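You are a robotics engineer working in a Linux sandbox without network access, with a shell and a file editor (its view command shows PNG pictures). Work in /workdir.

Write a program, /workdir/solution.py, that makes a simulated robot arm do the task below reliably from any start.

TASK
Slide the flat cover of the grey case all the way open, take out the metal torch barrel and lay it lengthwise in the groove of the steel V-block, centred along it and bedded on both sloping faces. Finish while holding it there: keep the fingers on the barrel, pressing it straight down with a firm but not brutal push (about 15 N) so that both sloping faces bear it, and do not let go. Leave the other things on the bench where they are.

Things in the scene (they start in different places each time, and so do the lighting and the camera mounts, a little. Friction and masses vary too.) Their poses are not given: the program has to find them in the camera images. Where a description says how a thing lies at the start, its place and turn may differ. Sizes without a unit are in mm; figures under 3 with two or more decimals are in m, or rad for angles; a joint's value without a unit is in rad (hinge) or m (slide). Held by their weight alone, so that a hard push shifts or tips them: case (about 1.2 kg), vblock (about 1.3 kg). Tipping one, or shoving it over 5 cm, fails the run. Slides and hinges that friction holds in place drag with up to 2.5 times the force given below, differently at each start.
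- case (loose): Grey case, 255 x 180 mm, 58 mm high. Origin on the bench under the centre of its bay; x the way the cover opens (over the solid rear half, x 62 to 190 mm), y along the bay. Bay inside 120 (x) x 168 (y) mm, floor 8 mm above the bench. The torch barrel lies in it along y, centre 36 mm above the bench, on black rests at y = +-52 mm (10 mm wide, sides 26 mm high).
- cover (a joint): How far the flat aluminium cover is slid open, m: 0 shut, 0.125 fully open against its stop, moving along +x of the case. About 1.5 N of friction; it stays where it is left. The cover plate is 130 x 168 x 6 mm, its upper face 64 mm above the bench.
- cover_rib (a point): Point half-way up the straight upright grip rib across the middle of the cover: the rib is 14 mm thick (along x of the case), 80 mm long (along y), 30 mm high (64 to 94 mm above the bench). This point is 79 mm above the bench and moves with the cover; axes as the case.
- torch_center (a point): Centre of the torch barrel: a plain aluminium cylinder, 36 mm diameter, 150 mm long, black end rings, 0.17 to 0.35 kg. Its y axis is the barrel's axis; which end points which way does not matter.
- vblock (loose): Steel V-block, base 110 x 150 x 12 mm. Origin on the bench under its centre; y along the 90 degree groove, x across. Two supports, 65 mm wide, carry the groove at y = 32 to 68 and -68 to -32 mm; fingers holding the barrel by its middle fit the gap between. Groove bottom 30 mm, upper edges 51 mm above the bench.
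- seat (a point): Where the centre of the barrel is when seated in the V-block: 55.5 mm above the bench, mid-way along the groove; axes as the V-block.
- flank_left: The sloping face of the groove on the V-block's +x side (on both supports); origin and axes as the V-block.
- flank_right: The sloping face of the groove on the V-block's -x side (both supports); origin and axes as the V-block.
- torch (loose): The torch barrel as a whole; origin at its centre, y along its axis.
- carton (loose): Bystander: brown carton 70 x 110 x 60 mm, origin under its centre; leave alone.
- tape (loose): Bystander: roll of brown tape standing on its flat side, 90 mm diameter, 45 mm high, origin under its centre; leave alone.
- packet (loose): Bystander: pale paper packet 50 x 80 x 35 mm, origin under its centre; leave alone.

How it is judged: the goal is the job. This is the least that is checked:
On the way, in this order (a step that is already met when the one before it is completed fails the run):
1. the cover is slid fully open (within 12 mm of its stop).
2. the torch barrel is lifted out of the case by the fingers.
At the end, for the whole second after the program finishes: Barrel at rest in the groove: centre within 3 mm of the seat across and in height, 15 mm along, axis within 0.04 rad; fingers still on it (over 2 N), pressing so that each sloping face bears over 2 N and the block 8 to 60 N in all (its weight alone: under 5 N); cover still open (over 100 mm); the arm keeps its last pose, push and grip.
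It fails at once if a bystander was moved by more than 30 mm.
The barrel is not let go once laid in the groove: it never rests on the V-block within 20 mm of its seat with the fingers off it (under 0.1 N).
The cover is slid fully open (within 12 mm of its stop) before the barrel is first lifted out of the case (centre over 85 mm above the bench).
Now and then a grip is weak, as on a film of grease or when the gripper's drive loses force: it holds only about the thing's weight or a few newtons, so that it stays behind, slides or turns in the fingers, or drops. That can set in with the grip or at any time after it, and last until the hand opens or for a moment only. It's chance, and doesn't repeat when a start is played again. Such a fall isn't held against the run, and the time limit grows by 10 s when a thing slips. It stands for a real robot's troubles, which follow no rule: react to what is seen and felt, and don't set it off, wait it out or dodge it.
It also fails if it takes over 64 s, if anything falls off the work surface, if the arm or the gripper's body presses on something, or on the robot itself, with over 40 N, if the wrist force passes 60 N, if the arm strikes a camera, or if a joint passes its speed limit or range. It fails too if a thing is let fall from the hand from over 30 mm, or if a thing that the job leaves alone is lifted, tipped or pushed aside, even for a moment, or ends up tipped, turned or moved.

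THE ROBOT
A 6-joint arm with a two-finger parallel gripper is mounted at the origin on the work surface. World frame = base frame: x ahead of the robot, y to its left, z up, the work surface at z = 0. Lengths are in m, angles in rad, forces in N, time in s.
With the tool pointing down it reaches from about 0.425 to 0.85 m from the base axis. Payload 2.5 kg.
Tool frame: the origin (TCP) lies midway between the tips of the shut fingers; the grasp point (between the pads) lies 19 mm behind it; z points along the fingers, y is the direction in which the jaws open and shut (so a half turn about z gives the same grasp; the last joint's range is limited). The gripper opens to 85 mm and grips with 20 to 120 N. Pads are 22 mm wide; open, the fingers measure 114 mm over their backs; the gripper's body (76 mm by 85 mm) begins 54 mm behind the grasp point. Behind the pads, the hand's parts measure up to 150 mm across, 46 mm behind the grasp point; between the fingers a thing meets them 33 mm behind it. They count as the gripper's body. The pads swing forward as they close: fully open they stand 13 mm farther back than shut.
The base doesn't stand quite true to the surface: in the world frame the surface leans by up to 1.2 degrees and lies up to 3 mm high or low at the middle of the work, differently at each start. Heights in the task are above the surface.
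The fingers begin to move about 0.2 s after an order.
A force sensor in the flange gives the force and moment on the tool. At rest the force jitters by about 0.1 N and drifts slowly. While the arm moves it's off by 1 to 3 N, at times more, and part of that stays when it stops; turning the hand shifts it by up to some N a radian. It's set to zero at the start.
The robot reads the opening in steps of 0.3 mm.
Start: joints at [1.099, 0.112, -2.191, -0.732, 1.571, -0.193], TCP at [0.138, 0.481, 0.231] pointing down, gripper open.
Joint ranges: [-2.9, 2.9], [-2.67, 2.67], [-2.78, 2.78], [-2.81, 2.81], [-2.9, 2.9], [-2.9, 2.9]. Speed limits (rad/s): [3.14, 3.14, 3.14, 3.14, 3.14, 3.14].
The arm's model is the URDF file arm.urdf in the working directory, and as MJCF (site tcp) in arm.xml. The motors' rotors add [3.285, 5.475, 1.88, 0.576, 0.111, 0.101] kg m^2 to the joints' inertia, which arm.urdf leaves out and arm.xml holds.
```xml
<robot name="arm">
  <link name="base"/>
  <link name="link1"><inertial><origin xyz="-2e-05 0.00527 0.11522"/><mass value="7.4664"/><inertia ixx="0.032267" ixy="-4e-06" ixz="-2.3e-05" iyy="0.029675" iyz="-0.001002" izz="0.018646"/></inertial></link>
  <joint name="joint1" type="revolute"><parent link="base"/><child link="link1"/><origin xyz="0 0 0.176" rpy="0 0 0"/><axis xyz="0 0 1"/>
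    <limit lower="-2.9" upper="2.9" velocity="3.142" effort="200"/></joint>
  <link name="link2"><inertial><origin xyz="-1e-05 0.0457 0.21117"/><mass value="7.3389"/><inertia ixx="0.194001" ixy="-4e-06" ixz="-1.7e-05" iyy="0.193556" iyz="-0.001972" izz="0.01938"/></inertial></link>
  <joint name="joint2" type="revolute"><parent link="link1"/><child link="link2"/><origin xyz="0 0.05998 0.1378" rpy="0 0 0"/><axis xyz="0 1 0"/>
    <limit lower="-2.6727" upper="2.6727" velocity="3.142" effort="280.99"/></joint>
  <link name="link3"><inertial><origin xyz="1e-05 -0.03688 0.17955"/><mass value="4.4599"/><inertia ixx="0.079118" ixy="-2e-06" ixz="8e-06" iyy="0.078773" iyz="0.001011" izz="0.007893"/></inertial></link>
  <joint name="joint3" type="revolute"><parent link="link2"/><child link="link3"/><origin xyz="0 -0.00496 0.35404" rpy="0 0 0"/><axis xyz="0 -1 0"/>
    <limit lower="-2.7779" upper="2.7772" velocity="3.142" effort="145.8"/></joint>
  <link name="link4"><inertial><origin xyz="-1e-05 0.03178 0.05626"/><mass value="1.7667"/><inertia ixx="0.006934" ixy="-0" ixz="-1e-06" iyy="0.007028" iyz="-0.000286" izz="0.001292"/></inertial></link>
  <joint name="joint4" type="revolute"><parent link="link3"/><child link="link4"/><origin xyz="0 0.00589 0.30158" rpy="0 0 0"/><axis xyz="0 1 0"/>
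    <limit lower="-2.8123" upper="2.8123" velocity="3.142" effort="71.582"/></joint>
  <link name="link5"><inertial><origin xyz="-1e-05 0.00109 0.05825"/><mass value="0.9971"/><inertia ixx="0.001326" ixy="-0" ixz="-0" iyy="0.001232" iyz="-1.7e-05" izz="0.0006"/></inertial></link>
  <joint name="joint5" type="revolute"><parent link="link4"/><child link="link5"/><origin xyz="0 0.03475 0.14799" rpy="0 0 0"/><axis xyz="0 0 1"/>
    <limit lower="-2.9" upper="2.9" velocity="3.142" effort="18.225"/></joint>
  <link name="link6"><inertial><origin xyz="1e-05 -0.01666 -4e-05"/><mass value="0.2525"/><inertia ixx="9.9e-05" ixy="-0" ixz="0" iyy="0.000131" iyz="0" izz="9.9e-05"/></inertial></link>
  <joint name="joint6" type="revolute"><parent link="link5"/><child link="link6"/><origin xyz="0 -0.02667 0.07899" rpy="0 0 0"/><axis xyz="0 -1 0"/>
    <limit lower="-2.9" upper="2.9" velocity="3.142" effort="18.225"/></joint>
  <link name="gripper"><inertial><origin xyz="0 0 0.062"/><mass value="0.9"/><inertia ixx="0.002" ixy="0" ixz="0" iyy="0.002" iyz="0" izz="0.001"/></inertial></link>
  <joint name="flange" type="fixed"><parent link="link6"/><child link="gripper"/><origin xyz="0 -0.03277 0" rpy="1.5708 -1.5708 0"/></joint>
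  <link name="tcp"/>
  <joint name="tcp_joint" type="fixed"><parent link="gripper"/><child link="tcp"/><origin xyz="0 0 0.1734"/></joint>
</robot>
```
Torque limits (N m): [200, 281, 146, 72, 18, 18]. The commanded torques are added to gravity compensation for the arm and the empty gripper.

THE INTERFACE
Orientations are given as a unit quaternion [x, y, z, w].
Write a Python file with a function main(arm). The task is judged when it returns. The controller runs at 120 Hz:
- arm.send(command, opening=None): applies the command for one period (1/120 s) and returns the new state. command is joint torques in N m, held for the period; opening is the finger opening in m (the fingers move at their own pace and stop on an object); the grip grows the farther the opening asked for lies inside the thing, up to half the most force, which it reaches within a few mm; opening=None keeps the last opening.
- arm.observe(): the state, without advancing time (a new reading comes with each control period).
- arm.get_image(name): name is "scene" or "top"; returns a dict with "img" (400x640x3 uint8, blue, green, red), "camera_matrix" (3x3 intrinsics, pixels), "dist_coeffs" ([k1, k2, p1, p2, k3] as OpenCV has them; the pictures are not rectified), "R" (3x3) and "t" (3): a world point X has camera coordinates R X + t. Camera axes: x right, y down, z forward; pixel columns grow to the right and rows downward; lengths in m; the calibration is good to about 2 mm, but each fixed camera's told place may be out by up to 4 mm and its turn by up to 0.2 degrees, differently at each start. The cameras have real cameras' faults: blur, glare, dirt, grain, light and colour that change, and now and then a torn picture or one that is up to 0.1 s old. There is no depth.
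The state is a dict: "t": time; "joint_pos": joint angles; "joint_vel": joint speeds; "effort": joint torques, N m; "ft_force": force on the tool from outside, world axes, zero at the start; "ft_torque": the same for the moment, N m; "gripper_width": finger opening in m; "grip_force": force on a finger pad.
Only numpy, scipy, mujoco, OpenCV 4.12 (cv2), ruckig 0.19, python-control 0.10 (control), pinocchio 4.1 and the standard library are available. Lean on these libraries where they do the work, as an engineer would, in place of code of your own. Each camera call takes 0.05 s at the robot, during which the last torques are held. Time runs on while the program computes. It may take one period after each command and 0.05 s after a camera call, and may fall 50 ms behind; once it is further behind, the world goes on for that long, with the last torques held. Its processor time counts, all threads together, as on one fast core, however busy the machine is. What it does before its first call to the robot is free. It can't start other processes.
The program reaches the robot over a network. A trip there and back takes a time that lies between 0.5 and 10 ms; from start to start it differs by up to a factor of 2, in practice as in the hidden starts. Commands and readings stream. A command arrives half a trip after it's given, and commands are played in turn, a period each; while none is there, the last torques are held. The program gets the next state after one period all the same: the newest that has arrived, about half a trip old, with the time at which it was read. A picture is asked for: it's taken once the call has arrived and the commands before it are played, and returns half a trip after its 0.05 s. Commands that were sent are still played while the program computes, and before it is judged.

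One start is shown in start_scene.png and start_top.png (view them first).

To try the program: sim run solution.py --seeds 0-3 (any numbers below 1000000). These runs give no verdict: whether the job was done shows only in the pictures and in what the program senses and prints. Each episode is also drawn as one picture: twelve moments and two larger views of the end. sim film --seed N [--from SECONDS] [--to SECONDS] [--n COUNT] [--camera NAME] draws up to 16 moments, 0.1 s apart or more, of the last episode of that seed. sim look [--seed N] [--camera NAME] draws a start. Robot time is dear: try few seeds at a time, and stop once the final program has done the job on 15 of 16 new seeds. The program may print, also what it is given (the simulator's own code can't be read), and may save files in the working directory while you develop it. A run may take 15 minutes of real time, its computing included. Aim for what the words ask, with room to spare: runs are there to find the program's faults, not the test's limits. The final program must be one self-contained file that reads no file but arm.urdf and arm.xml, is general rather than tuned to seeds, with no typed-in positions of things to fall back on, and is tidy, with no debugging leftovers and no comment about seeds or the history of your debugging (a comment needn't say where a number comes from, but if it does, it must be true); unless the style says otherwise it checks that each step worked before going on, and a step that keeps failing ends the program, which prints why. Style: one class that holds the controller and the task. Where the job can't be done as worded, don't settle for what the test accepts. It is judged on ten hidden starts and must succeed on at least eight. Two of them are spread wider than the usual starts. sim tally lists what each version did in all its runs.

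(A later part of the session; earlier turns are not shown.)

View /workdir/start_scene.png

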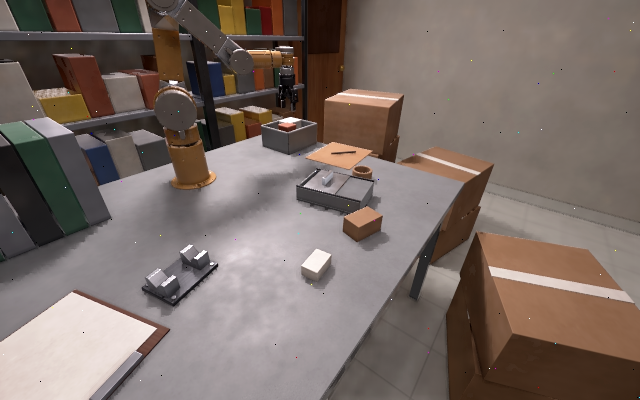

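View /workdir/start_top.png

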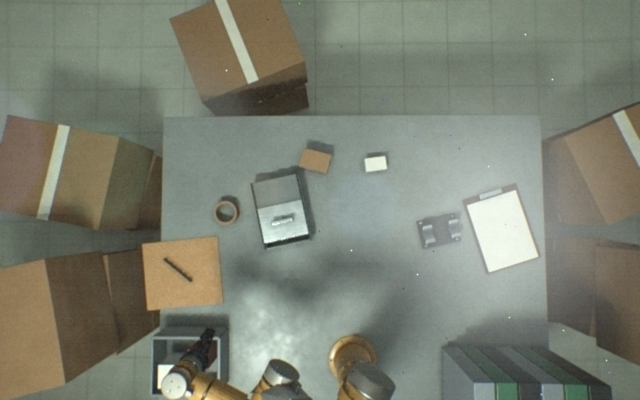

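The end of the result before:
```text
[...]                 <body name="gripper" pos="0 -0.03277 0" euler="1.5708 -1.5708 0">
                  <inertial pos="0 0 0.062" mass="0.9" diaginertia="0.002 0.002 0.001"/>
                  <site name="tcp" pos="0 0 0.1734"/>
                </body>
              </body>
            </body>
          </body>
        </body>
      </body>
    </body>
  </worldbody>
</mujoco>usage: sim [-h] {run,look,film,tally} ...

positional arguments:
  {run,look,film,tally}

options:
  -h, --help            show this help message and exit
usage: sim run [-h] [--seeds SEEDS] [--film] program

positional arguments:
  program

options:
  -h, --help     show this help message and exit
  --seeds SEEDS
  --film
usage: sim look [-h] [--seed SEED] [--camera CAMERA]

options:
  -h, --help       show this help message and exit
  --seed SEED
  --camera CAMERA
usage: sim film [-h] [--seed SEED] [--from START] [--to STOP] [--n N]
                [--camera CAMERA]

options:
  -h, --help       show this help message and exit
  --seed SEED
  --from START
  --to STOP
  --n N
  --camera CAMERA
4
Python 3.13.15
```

```bash
cd /workdir; mkdir -p data dev; cat > dev/cap.py <<'E'
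import numpy as np, pickle, time, os
def main(arm):
    s=arm.observe(); print(s)
    out={'scene':[], 'top':[]}
    for i in range(5):
        for n in out:
            out[n].append(arm.get_image(n))
    for n in out:
        print({k:v for k,v in out[n][0].items() if k!='img'})
    print(arm.observe())
    k=len([f for f in os.listdir('data') if f.startswith('cap')])
    pickle.dump(out,open('data/cap%03d.pkl'%k,'wb'))
E
sim run dev/cap.py --seeds 0-3; ls data pics; sim look --seed 5; ls pics
```

```text
seed 0: ran (1.83 s)
  peaks (forces smoothed over 0.04 s; joint_speed as a share of its limit): {'wrist_N': 1.31, 'joint_speed': 0.03}
  printed:
    {'t': 0.0, 'joint_pos': array([ 1.09849773,  0.11636287, -2.19828247, -0.72691159,  1.57081903,
           -0.19253519]), 'joint_vel': array([ 3.13357145e-04, -1.81199567e-04, -6.32822096e-04, -2.62322984e-04,
           -5.22452792e-04, -2.03288598e-05]), 'effort': array([-1.75272030e-02, -2.55615693e+01,  2.01213636e+01, -6.09385679e+00,
           -7.60979017e-03,  3.14623547e-03]), 'ft_force': array([0., 0., 0.]), 'ft_torque': array([-8.20100765e-05, -1.15390798e-03,  6.98010935e-04]), 'grip_force': 0.0, 'gripper_width': 0.08532400000000001}
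    {'camera_matrix': array([[273.2962963,   0.       , 319.5      ],
           [  0.       , 273.2962963, 199.5      ],
           [  0.       ,   0.       ,   1.       ]]), 'dist_coeffs': array([-0.0058,  0.0002,  0.    ,  0.    ,  0.    ]), 'R': array([[ 0.80384703,  0.59478775,  0.00758136],
           [ 0.31677121, -0.41725444, -0.85179501],
           [-0.50347388,  0.68711445, -0.52382038]]), 't': array([-0.54991063, -0.07884068,  1.21946276])}
    {'camera_matrix': array([[355.13333333,   0.        , 319.5       ],
           [  0.        , 355.13333333, 199.5       ],
           [  0.        ,   0.        ,   1.        ]]), 'dist_coeffs': array([-0.05,  0.06,  0.  ,  0.  ,  0.  ]), 'R': array([[-0.00593732, -0.99993958, -0.00925104],
           [-0.99799455,  0.00650829, -0.06296445],
           [ 0.06302085,  0.00885865, -0.99797289]]), 't': array([0.1095075 , 0.60871046, 1.34892828])}
    {'t': 0.5333, 'joint_pos': array([ 1.09849521,  0.11635276, -2.19831069, -0.72689067,  1.57083562,
           -0.19250684]), 'joint_vel': array([-1.43259058e-06, -9.22348102e-05, -1.52054314e-04,  3.24015677e-04,
           -2.66901463e-04, -2.94485932e-04]), 'effort': array([-2.52563692e-02, -2.52723443e+01,  1.97019062e+01, -5.53471197e+00,
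           -1.04214895e-02,  2.05929719e-04]), 'ft_force': array([-0.31511608,  0.0703523 ,  0.15659698]), 'ft_torque': array([ 0.0119184 ,  0.00365682, -0.00489448]), 'grip_force': 0.0, 'gripper_width': 0.08532400000000001}
seed 1: ran (1.83 s)
  peaks (forces smoothed over 0.04 s; joint_speed as a share of its limit): {'wrist_N': 1.32, 'joint_speed': 0.03}
  printed:
    {'t': 0.0, 'joint_pos': array([ 1.09864033,  0.11626918, -2.19840326, -0.72691201,  1.57085082,
           -0.1924918 ]), 'joint_vel': array([-1.17400917e-04,  1.22724491e-04, -5.40511597e-04, -2.88093836e-05,
            6.77416648e-04,  5.23698894e-04]), 'effort': array([-4.64485582e-01, -2.50068035e+01,  2.03948020e+01, -6.11393175e+00,
           -8.50204969e-03,  7.34164240e-03]), 'ft_force': array([0., 0., 0.]), 'ft_torque': array([0.01337445, 0.00891579, 0.00503964]), 'grip_force': 0.0, 'gripper_width': 0.08532400000000001}
    {'camera_matrix': array([[273.2962963,   0.       , 319.5      ],
           [  0.       , 273.2962963, 199.5      ],
           [  0.       ,   0.       ,   1.       ]]), 'dist_coeffs': array([-0.0058,  0.0002,  0.    ,  0.    ,  0.    ]), 'R': array([[ 0.81239281,  0.58304892, -0.0084787 ],
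           [ 0.2776425 , -0.39955858, -0.87365187],
           [-0.51276951,  0.70739444, -0.48647768]]), 't': array([-0.55558332, -0.05711922,  1.21862329])}
    {'camera_matrix': array([[355.13333333,   0.        , 319.5       ],
           [  0.        , 355.13333333, 199.5       ],
           [  0.        ,   0.        ,   1.        ]]), 'dist_coeffs': array([-0.05,  0.06,  0.  ,  0.  ,  0.  ]), 'R': array([[-0.02055487, -0.99978797,  0.00123074],
           [-0.9983169 ,  0.02045782, -0.05426651],
           [ 0.05422983, -0.00234411, -0.99852573]]), 't': array([0.12919298, 0.60307138, 1.37697444])}
    {'t': 0.5333, 'joint_pos': array([ 1.09862761,  0.11626927, -2.19840924, -0.72692431,  1.57083069,
           -0.19251759]), 'joint_vel': array([-6.43631458e-04,  2.66194353e-04,  4.89936263e-05, -2.54318776e-04,
           -5.57499679e-04,  3.10551444e-04]), 'effort': array([-4.75107584e-01, -2.47198568e+01,  1.99659818e+01, -5.54386056e+00,
           -9.47253771e-03,  1.43315282e-03]), 'ft_force': array([-0.25699171,  0.34519064, -0.08335399]), 'ft_torque': array([-0.0021619 ,  0.00747699, -0.00542023]), 'grip_force': 0.0, 'gripper_width': 0.08532400000000001}
seed 2: ran (1.83 s)
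  peaks (forces smoothed over 0.04 s; joint_speed as a share of its limit): {'wrist_N': 1.3, 'joint_speed': 0.03}
  printed:
    {'t': 0.0, 'joint_pos': array([ 1.09850621,  0.11640313, -2.19827198, -0.72691747,  1.57079913,
           -0.19247867]), 'joint_vel': array([-0.00019528, -0.00026648,  0.00038761,  0.00022235,  0.00037644,
           -0.00047897]), 'effort': array([ 8.94734362e-02, -2.57077152e+01,  2.00582597e+01, -6.08843581e+00,
           -4.49974573e-03, -5.74860925e-03]), 'ft_force': array([0., 0., 0.]), 'ft_torque': array([-0.00020531,  0.00194302,  0.00146522]), 'grip_force': 0.0, 'gripper_width': 0.08532400000000001}
    {'camera_matrix': array([[273.2962963,   0.       , 319.5      ],
           [  0.       , 273.2962963, 199.5      ],
           [  0.       ,   0.       ,   1.       ]]), 'dist_coeffs': array([-0.0058,  0.0002,  0.    ,  0.    ,  0.    ]), 'R': array([[ 0.79971008,  0.60023993, -0.01325945],
           [ 0.30431244, -0.42428076, -0.85286563],
           [-0.51754973,  0.67801023, -0.52196208]]), 't': array([-0.54715063, -0.08572327,  1.22595877])}
    {'camera_matrix': array([[355.13333333,   0.        , 319.5       ],
           [  0.        , 355.13333333, 199.5       ],
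           [  0.        ,   0.        ,   1.        ]]), 'dist_coeffs': array([-0.05,  0.06,  0.  ,  0.  ,  0.  ]), 'R': array([[ 0.01245548, -0.99987994,  0.00921741],
           [-0.99744659, -0.01307239, -0.07020976],
           [ 0.07032182, -0.00831937, -0.99748966]]), 't': array([0.09698993, 0.61050349, 1.3716558 ])}
    {'t': 0.5333, 'joint_pos': array([ 1.09847749,  0.11639706, -2.19831057, -0.7269174 ,  1.57079644,
           -0.19249667]), 'joint_vel': array([ 0.0007679 , -0.0001112 ,  0.00014338, -0.00023182,  0.00021754,
           -0.00019639]), 'effort': array([ 8.11552719e-02, -2.53795110e+01,  1.96500749e+01, -5.51441257e+00,
           -3.80861749e-04, -7.92084893e-03]), 'ft_force': array([ 0.27088901, -0.30649013,  0.14488623]), 'ft_torque': array([-0.01642509, -0.01123888,  0.00760816]), 'grip_force': 0.0, 'gripper_width': 0.08532400000000001}
seed 3: ran (1.85 s)
  peaks (forces smoothed over 0.04 s; joint_speed as a share of its limit): {'wrist_N': 1.31, 'joint_speed': 0.03}
  printed:
    {'t': 0.0, 'joint_pos': array([ 1.09836159,  0.11640505, -2.19828433, -0.72692196,  1.57078304,
           -0.19250048]), 'joint_vel': array([-2.97920492e-04,  3.24183971e-04,  5.97679559e-05,  3.45404716e-04,
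           -1.24369951e-04, -3.31676727e-04]), 'effort': array([ 5.41004124e-01, -2.57394627e+01,  2.00464426e+01, -6.07647912e+00,
            1.90729913e-02, -1.16758952e-03]), 'ft_force': array([0., 0., 0.]), 'ft_torque': array([-0.01052896,  0.00164913,  0.00802649]), 'grip_force': 0.0, 'gripper_width': 0.08532400000000001}
    {'camera_matrix': array([[273.2962963,   0.       , 319.5      ],
           [  0.       , 273.2962963, 199.5      ],
           [  0.       ,   0.       ,   1.       ]]), 'dist_coeffs': array([-0.0058,  0.0002,  0.    ,  0.    ,  0.    ]), 'R': array([[ 0.80024683,  0.59950263,  0.01419874],
           [ 0.32911808, -0.41928453, -0.84609797],
           [-0.50128464,  0.68176028, -0.53283827]]), 't': array([-0.54791185, -0.10457102,  1.22702693])}
    {'camera_matrix': array([[355.13333333,   0.        , 319.5       ],
           [  0.        , 355.13333333, 199.5       ],
           [  0.        ,   0.        ,   1.        ]]), 'dist_coeffs': array([-0.05,  0.06,  0.  ,  0.  ,  0.  ]), 'R': array([[ 0.02356135, -0.99962757, -0.01376891],
           [-0.9978297 , -0.02266742, -0.0618229 ],
           [ 0.06148777,  0.01519566, -0.99799216]]), 't': array([0.1191896 , 0.59096986, 1.37063311])}
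    {'t': 0.55, 'joint_pos': array([ 1.09835675,  0.1164112 , -2.19829498, -0.72693181,  1.57076108,
           -0.19249021]), 'joint_vel': array([ 1.46924340e-04,  1.84743883e-04,  4.55047560e-05, -1.47826589e-04,
            2.66523149e-04, -8.03606754e-06]), 'effort': array([ 5.38010920e-01, -2.54022419e+01,  1.96432907e+01, -5.53110938e+00,
            1.18472447e-02, -1.39787110e-02]), 'ft_force': array([0.40454713, 0.0122724 , 0.2143237 ]), 'ft_torque': array([ 0.00661369, -0.0101941 , -0.00106962]), 'grip_force': 0.0, 'gripper_width': 0.08532400000000001}
4 run
data:
cap000.pkl
cap001.pkl
cap002.pkl
cap003.pkl

pics:
picture: /workdir/pics/look_1.png
look_1.png
```

```bash
cd /workdir; cat > dev/view.py <<'E'
import pickle,cv2,numpy as np,sys
def proj(c,X):
    return cv2.projectPoints(np.array(X,float).reshape(-1,3),cv2.Rodrigues(c['R'])[0],c['t'],c['camera_matrix'],c['dist_coeffs'])[0].reshape(-1,2)
rows=[];rows2=[]
for k in range(4):
    d=pickle.load(open('data/cap%03d.pkl'%k,'rb'))
    t=np.median([c['img'] for c in d['top']],0).astype(np.uint8)
    s=np.median([c['img'] for c in d['scene']],0).astype(np.uint8)
    rows.append(cv2.resize(t[100:300,160:540],None,fx=2.5,fy=2.5,interpolation=cv2.INTER_CUBIC))
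    rows2.append(cv2.resize(s[130:330,90:470],None,fx=2.5,fy=2.5,interpolation=cv2.INTER_CUBIC))
    for n in d: print(n,-d[n][0]['R'].T@d[n][0]['t'])
cv2.imwrite('pics/a.png',np.hstack([np.vstack(rows),np.vstack(rows2)]))
E
python dev/view.py
```

View /workdir/pics/a.png

View /workdir/pics/look_1.png

```text
scene [ 1.09814316 -0.53916166  0.55953864]
top [0.51127923 0.11637035 1.41018179]
scene [ 1.09208349 -0.56093756  0.53822009]
top [0.5300388  0.12005584 1.40751198]
scene [ 1.08797069 -0.55190864  0.57310924]
top [0.50260184 0.1117133  1.40605767]
scene [ 1.08098614 -0.54372699  0.57579242]
top [0.52312929 0.09358954 1.38553404]
```

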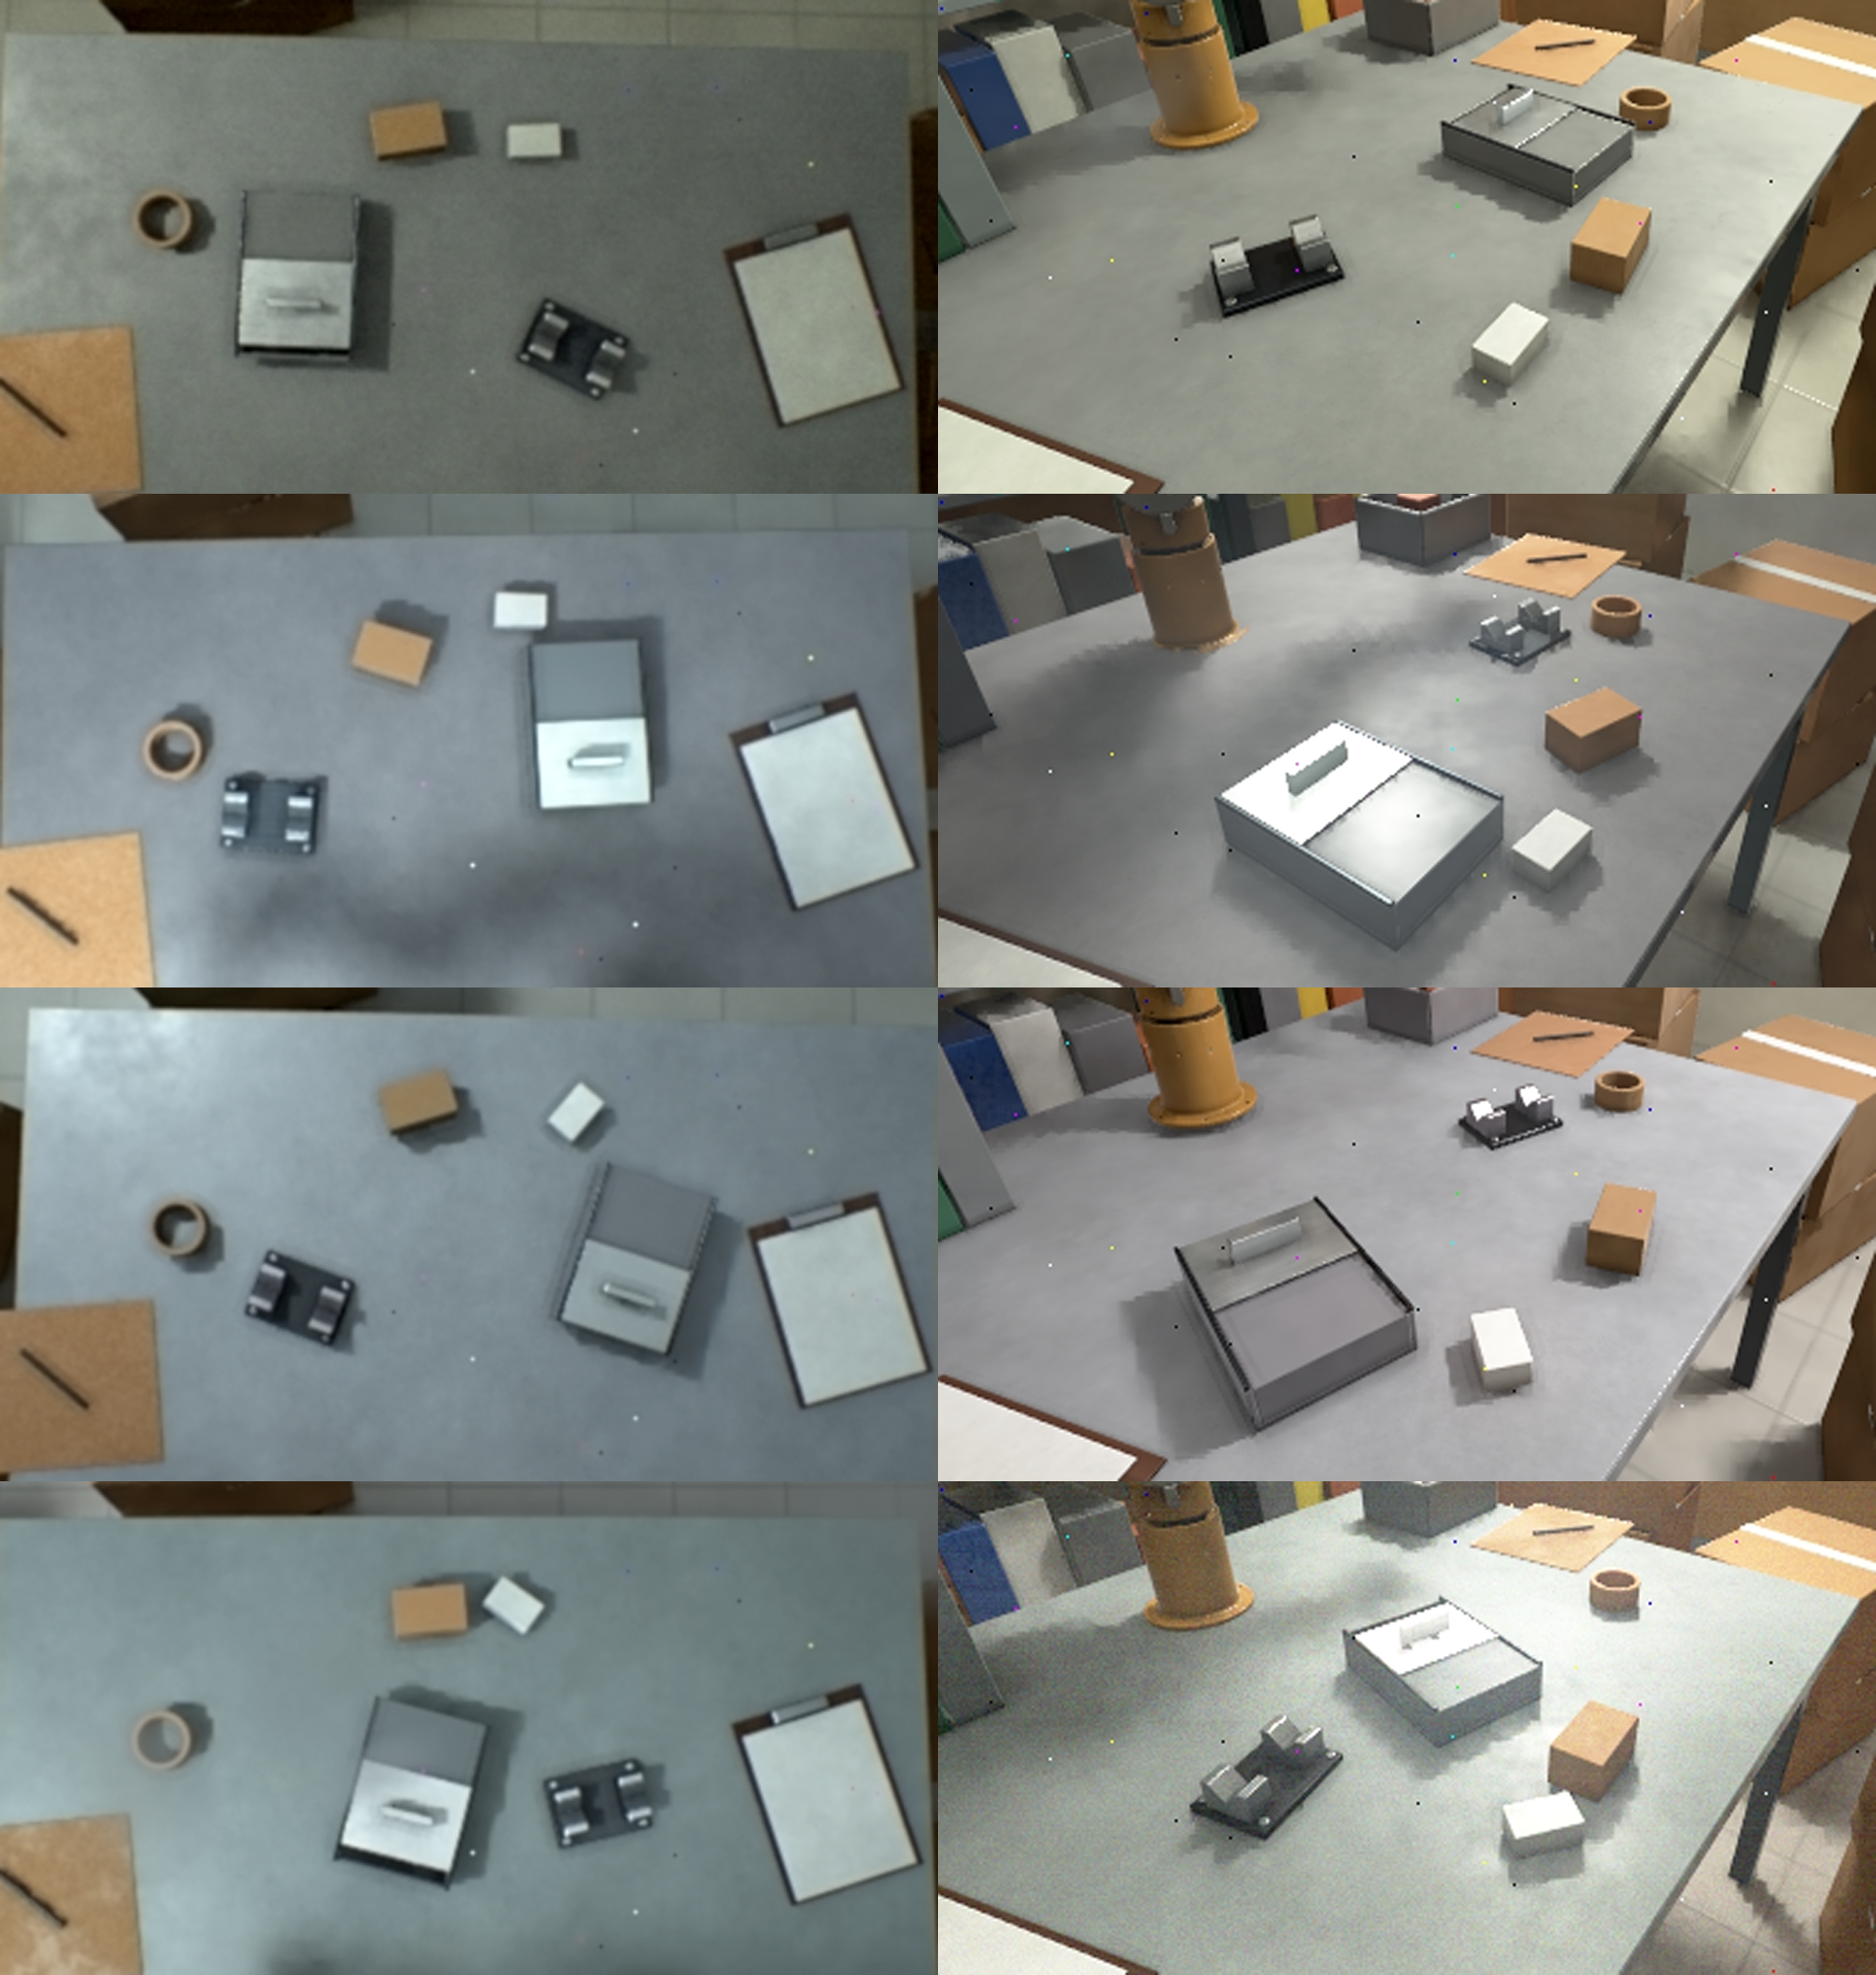

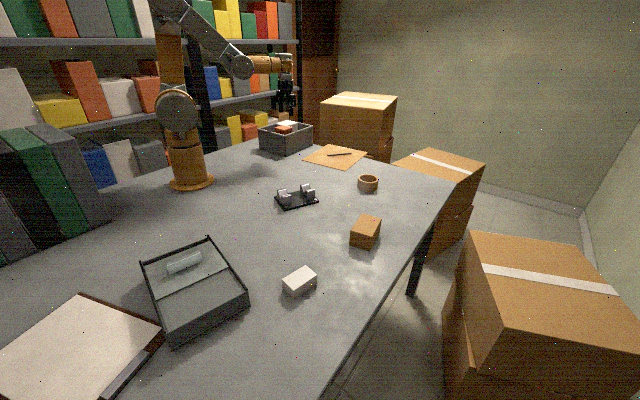

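```bash
cd /workdir; cat > dev/cap.py <<'E'
import numpy as np, pickle, time, os
def main(arm):
    s=arm.observe()
    out={'scene':[], 'top':[]}
    S=[arm.send(np.zeros(6)) for i in range(12)]
    for i in range(5):
        for n in ('scene','top'):
            out[n].append(arm.get_image(n))
    out['states']=S
    k=len([f for f in os.listdir('data') if f.startswith('cap')])
    pickle.dump(out,open('data/cap%03d_%d.pkl'%(k,int(out['top'][0]['t'][0]*1e7)),'wb'))
E
sim run dev/cap.py --seeds 4-19 | grep -c ran; ls data
cat > dev/grav.py <<'E'
import pinocchio as pin, numpy as np, pickle, glob
m=pin.buildModelFromUrdf('arm.urdf'); d=m.createData()
np.set_printoptions(precision=4,suppress=True,linewidth=150)
for f in sorted(glob.glob('data/cap*_*.pkl')):
    S=pickle.load(open(f,'rb'))['states']
    q=S[-1]['joint_pos']; e=np.array([s['effort'] for s in S[5:]])
    A=[]
    for g in np.eye(3):
        m.gravity.linear=g; A.append(pin.computeGeneralizedGravity(m,d,q).copy())
    A=np.array(A).T
    g=np.linalg.lstsq(A,e.mean(0),rcond=None)[0]
    print(g/9.81, e.mean(0)-A@g, e.std(0))
print([s['t'] for s in S]); print(np.array([s['effort'] for s in S]))
E
python dev/grav.py
```

```text
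16
cap000.pkl
cap001.pkl
cap002.pkl
cap003.pkl
cap004_1170664.pkl
cap005_1201120.pkl
cap006_992830.pkl
cap007_1139566.pkl
cap008_816978.pkl
cap009_889821.pkl
cap010_1281924.pkl
cap011_1316469.pkl
cap012_1057243.pkl
cap013_950268.pkl
cap014_1261115.pkl
cap015_1217230.pkl
cap016_1376775.pkl
cap017_1156199.pkl
cap018_1033153.pkl
cap019_1241654.pkl
[-0.0007  0.0172 -0.9999] [-0.      0.     -0.     -0.0001  0.0001  0.0029] [0.0072 0.0059 0.0039 0.0062 0.0074 0.0076]
[-0.012  -0.0037 -0.9999] [-0.      0.0001 -0.0003 -0.0016  0.001   0.0002] [0.0064 0.0076 0.0071 0.0037 0.0067 0.0056]
[-0.0147  0.0037 -0.9998] [ 0.      0.     -0.0001 -0.0007 -0.0007  0.0006] [0.0067 0.0069 0.0074 0.0058 0.0093 0.0059]
[ 0.0091  0.0163 -0.9998] [ 0.      0.     -0.0001 -0.0005 -0.0006  0.002 ] [0.0053 0.0088 0.0044 0.0068 0.0072 0.0064]
[-0.0074 -0.0016 -0.9999] [ 0.0003  0.0001  0.0001 -0.0002 -0.006  -0.0018] [0.0051 0.0049 0.007  0.0056 0.0069 0.0057]
[-0.0139  0.0074 -0.9999] [-0.0001  0.0002 -0.0008 -0.0038  0.0025  0.0035] [0.0064 0.0075 0.0063 0.0083 0.0063 0.0047]
[-0.014  -0.007  -0.9997] [-0.0002  0.0001 -0.0005 -0.0021  0.0039  0.0084] [0.0041 0.0069 0.0061 0.0057 0.0069 0.0071]
[ 0.0075 -0.0066 -0.9999] [-0.      0.     -0.0002 -0.0009  0.0002 -0.0003] [0.0042 0.0072 0.0069 0.0061 0.0046 0.0032]
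[ 0.0127 -0.0093 -0.9998] [-0.      0.0002 -0.0007 -0.0036  0.     -0.0016] [0.002  0.0077 0.0063 0.0051 0.0086 0.005 ]
[ 0.0088 -0.0075 -1.    ] [-0.     -0.0002  0.0006  0.0029  0.0009 -0.0028] [0.0061 0.0056 0.0027 0.0065 0.0061 0.0054]
[-0.0121  0.0055 -1.    ] [ 0.      0.0002 -0.0005 -0.0026 -0.0006  0.0009] [0.0071 0.0061 0.0072 0.0051 0.003  0.0078]
[ 0.0032  0.0152 -0.9998] [ 0.0002  0.0001 -0.0003 -0.0015 -0.0037  0.0026] [0.0078 0.0074 0.0096 0.0055 0.0075 0.0064]
[-0.0035 -0.0082 -0.9998] [-0.0001 -0.0002  0.0004  0.0022  0.0028  0.0005] [0.0089 0.0045 0.0074 0.0039 0.0047 0.0083]
[ 0.0162  0.0032 -1.    ] [-0.0001 -0.0001  0.0003  0.0018  0.0024  0.002 ] [0.0058 0.0072 0.0065 0.0036 0.0071 0.005 ]
[ 0.0109  0.01   -0.9999] [-0.0001  0.0002 -0.0008 -0.0039  0.0025  0.0026] [0.0059 0.0066 0.0076 0.0066 0.0059 0.0073]
[ 0.0041  0.0158 -0.9999] [ 0.      0.0002 -0.0008 -0.0038 -0.0001  0.0006] [0.0071 0.0062 0.0089 0.0077 0.0076 0.0067]
[0.0083, 0.0167, 0.025, 0.0333, 0.0417, 0.05, 0.0583, 0.0667, 0.075, 0.0833, 0.0917, 0.1]
[[  0.097  -25.4429  19.6011  -5.5121  -0.0122   0.0069]
 [  0.1155 -25.4464  19.613   -5.5173  -0.0013   0.0062]
 [  0.1068 -25.4553  19.6246  -5.5206  -0.0136  -0.0049]
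 [  0.1093 -25.4603  19.6183  -5.5261  -0.0073   0.007 ]
 [  0.1094 -25.4575  19.6191  -5.51     0.0088  -0.0001]
 [  0.1001 -25.4562  19.6092  -5.5265  -0.0024   0.007 ]
 [  0.1034 -25.4661  19.6162  -5.5312  -0.0036   0.0076]
 [  0.1086 -25.4527  19.604   -5.5123  -0.0068  -0.003 ]
 [  0.1064 -25.4434  19.613   -5.5256  -0.0166  -0.0116]
 [  0.1107 -25.4565  19.6053  -5.5152   0.0109  -0.0028]
 [  0.1242 -25.4545  19.6325  -5.511   -0.0062  -0.0003]
 [  0.1083 -25.4572  19.6152  -5.5283  -0.0057   0.0074]]
```

```bash
cd /workdir; cat > dev/view.py <<'E'
import pickle,cv2,numpy as np,sys,glob
rows=[];rows2=[]
for f in sorted(glob.glob('data/cap*_*.pkl')):
    d=pickle.load(open(f,'rb'))
    t=np.median([c['img'] for c in d['top']],0).astype(np.uint8)
    s=np.median([c['img'] for c in d['scene']],0).astype(np.uint8)
    rows.append(cv2.resize(t[110:310,180:500],None,fx=1.5,fy=1.5,interpolation=cv2.INTER_CUBIC))
    rows2.append(cv2.resize(s[150:350,100:420],None,fx=1.5,fy=1.5,interpolation=cv2.INTER_CUBIC))
g=lambda r:np.vstack([np.hstack(r[i:i+4]) for i in range(0,16,4)])
cv2.imwrite('pics/a.png',g(rows));cv2.imwrite('pics/b.png',g(rows2))
E
python dev/view.py
```

View /workdir/pics/a.png

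View /workdir/pics/b.png

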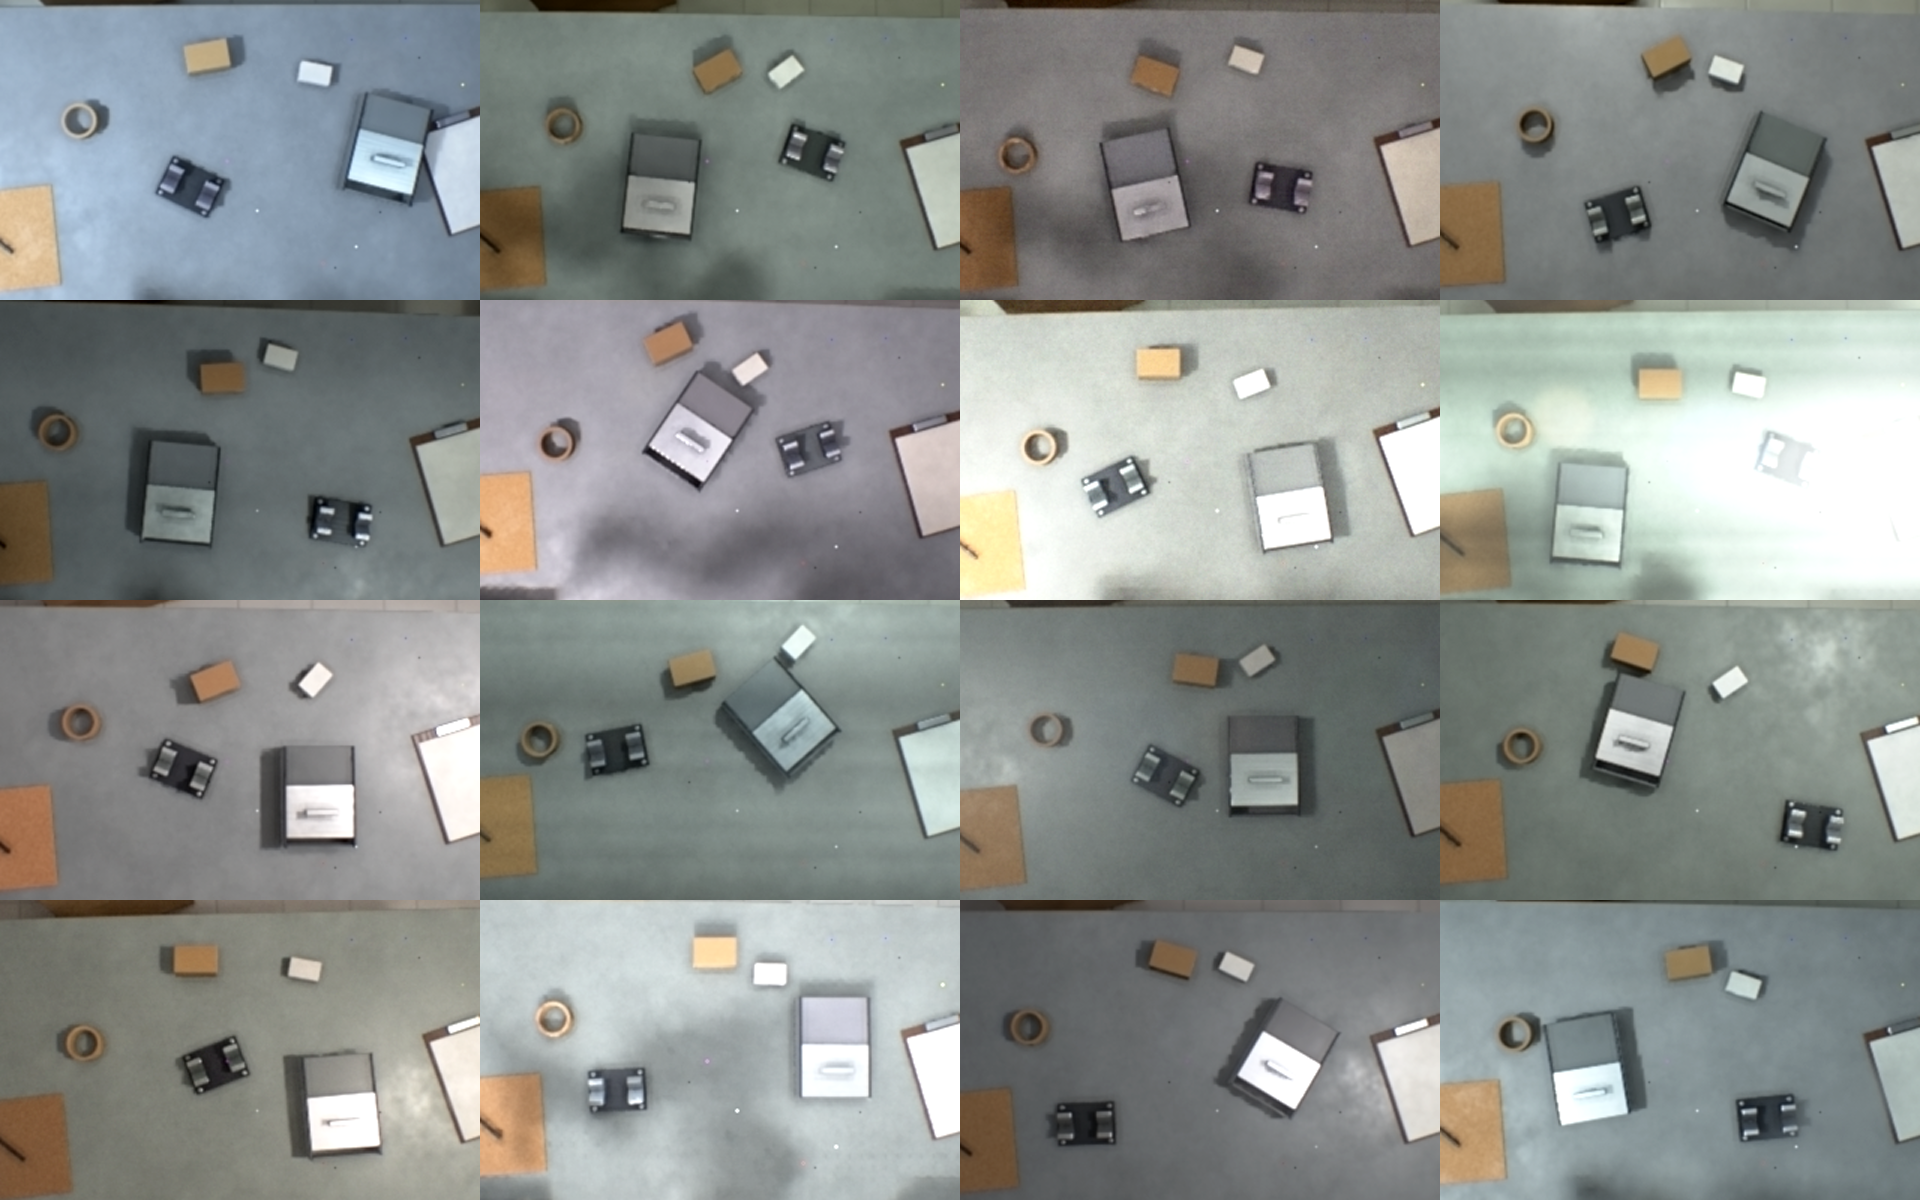

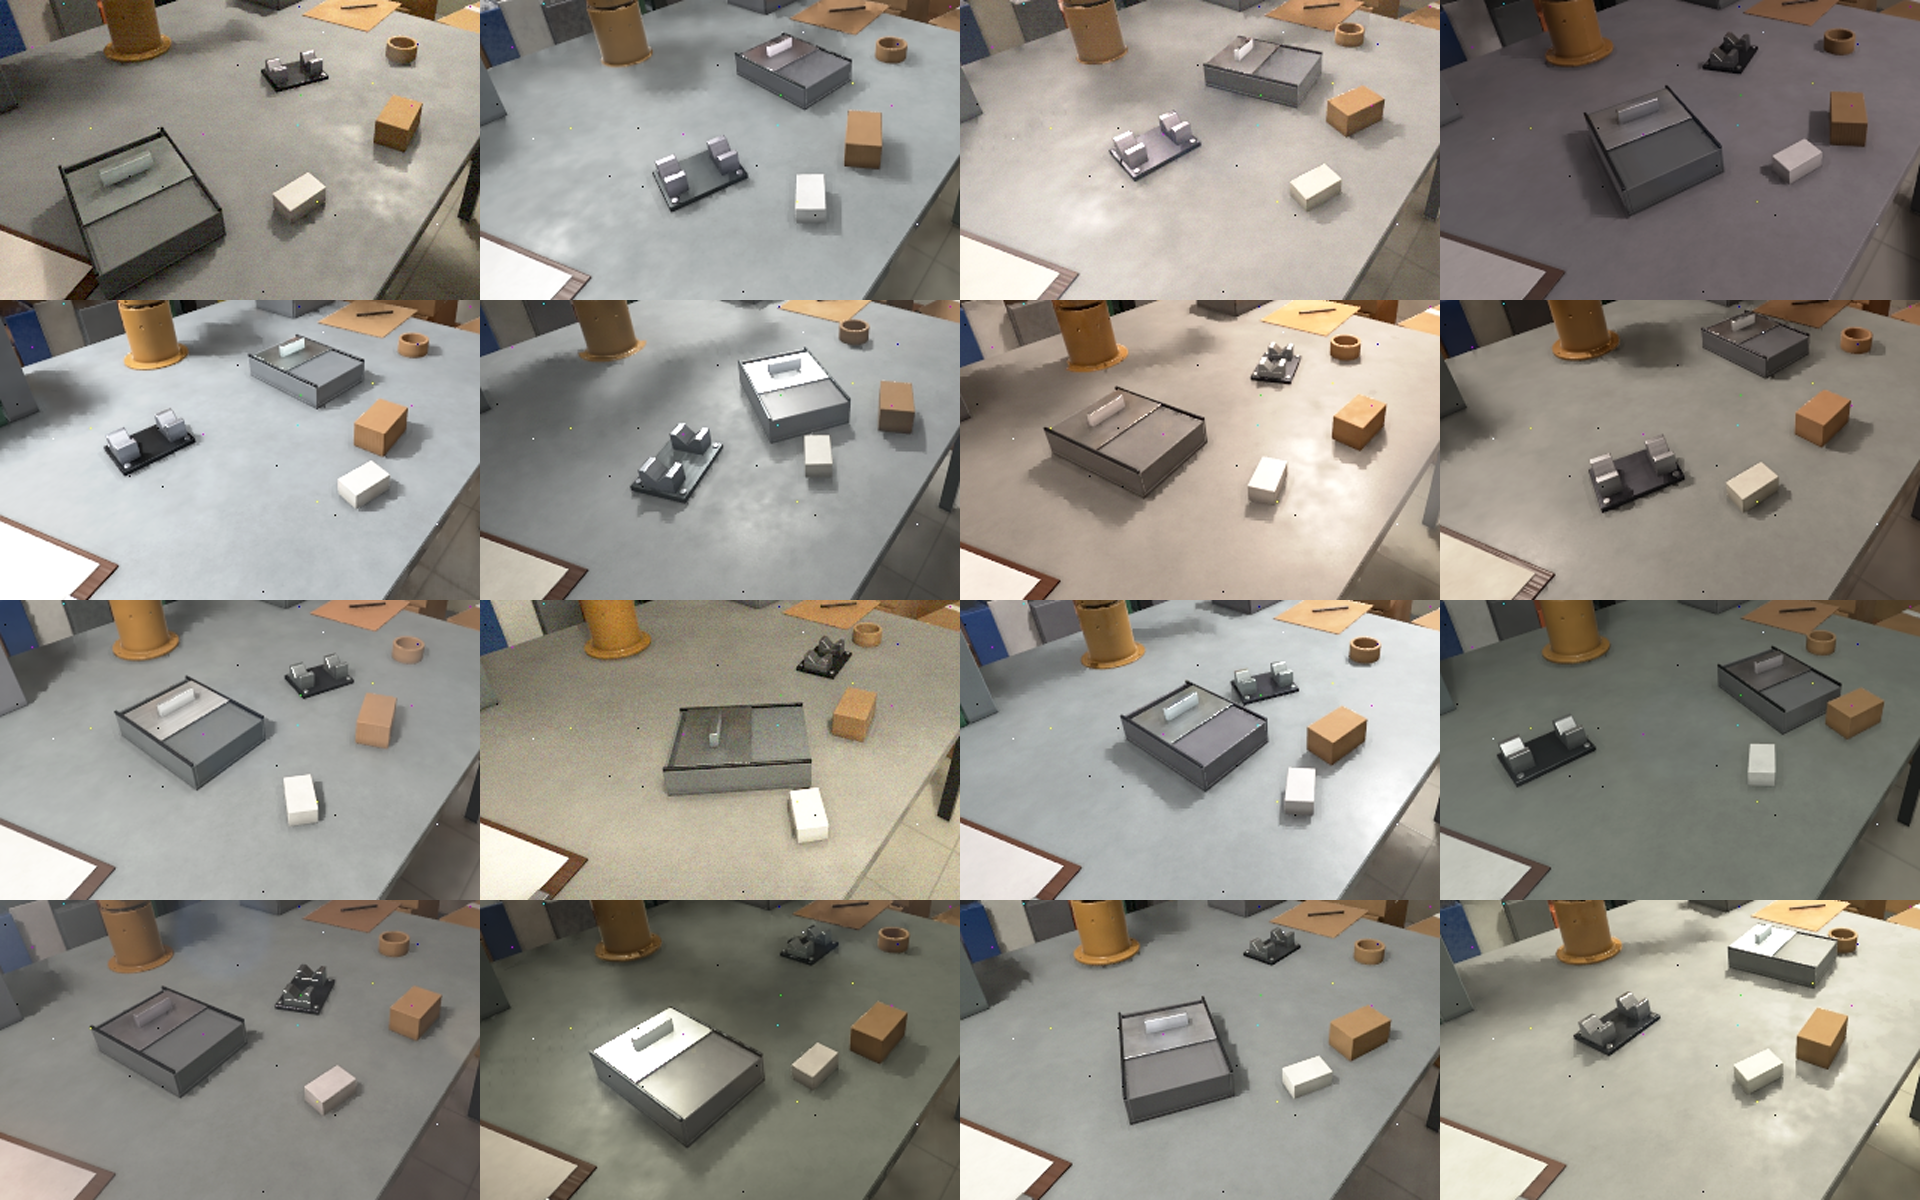

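```bash
cd /workdir; cat > dev/view.py <<'E'
import pickle,cv2,numpy as np,sys,glob
def crop(k,n,u,v,w,h,s):
    d=pickle.load(open(glob.glob('data/cap%03d*'%k)[0],'rb'))
    t=np.mean([c['img'] for c in d[n]],0)
    t=t[v:v+h,u:u+w]; t=(255*(t/t.max())**.7).astype(np.uint8)
    return cv2.resize(t,None,fx=s,fy=s,interpolation=cv2.INTER_CUBIC)
r1=np.hstack([crop(2,'scene',175,205,120,105,6),crop(18,'scene',190,205,120,105,6)])
r2=np.hstack([crop(9,'scene',190,225,80,70,9),crop(3,'scene',182,215,80,70,9)])
r3=np.hstack([crop(3,'top',285,170,80,70*5//4,7)[:560],crop(3,'top',370,200,60,60,9)[:560].repeat(1,0)[:540] if 0 else cv2.resize(crop(3,'top',370,200,60,60,9),(560,560))])
r3=cv2.copyMakeBorder(r3,0,0,0,1440-r3.shape[1],0)
cv2.imwrite('pics/a.png',np.vstack([r1,r2,r3]))
E
python dev/view.py; python -c "import mujoco,scipy;print(mujoco.__version__,scipy.__version__);print(mujoco.mj_multiRay.__doc__)"
```

View /workdir/pics/a.png

```text
3.10.0 1.16.1
mj_multiRay(m: mujoco._structs.MjModel, d: mujoco._structs.MjData, pnt: typing.Annotated[numpy.typing.NDArray[numpy.float64], "[3, 1]"], vec: typing.Annotated[numpy.typing.NDArray[numpy.float64], "[m, 1]"], geomgroup: typing.Annotated[numpy.typing.NDArray[numpy.uint8], "[6, 1]"] | None, flg_static: bool, bodyexclude: typing.SupportsInt | typing.SupportsIndex, geomid: typing.Annotated[numpy.typing.NDArray[numpy.int32], "[m, 1]", "flags.writeable"], dist: typing.Annotated[numpy.typing.NDArray[numpy.float64], "[m, 1]", "flags.writeable"], normal: typing.Annotated[numpy.typing.NDArray[numpy.float64], "[m, 1]", "flags.writeable"] | None, nray: typing.SupportsInt | typing.SupportsIndex, cutoff: typing.SupportsFloat | typing.SupportsIndex) -> None

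Intersect multiple rays emanating from a single point, compute normals if given. Similar semantics to mj_ray, but vec, normal and dist are arrays. Geoms further than cutoff are ignored.
```

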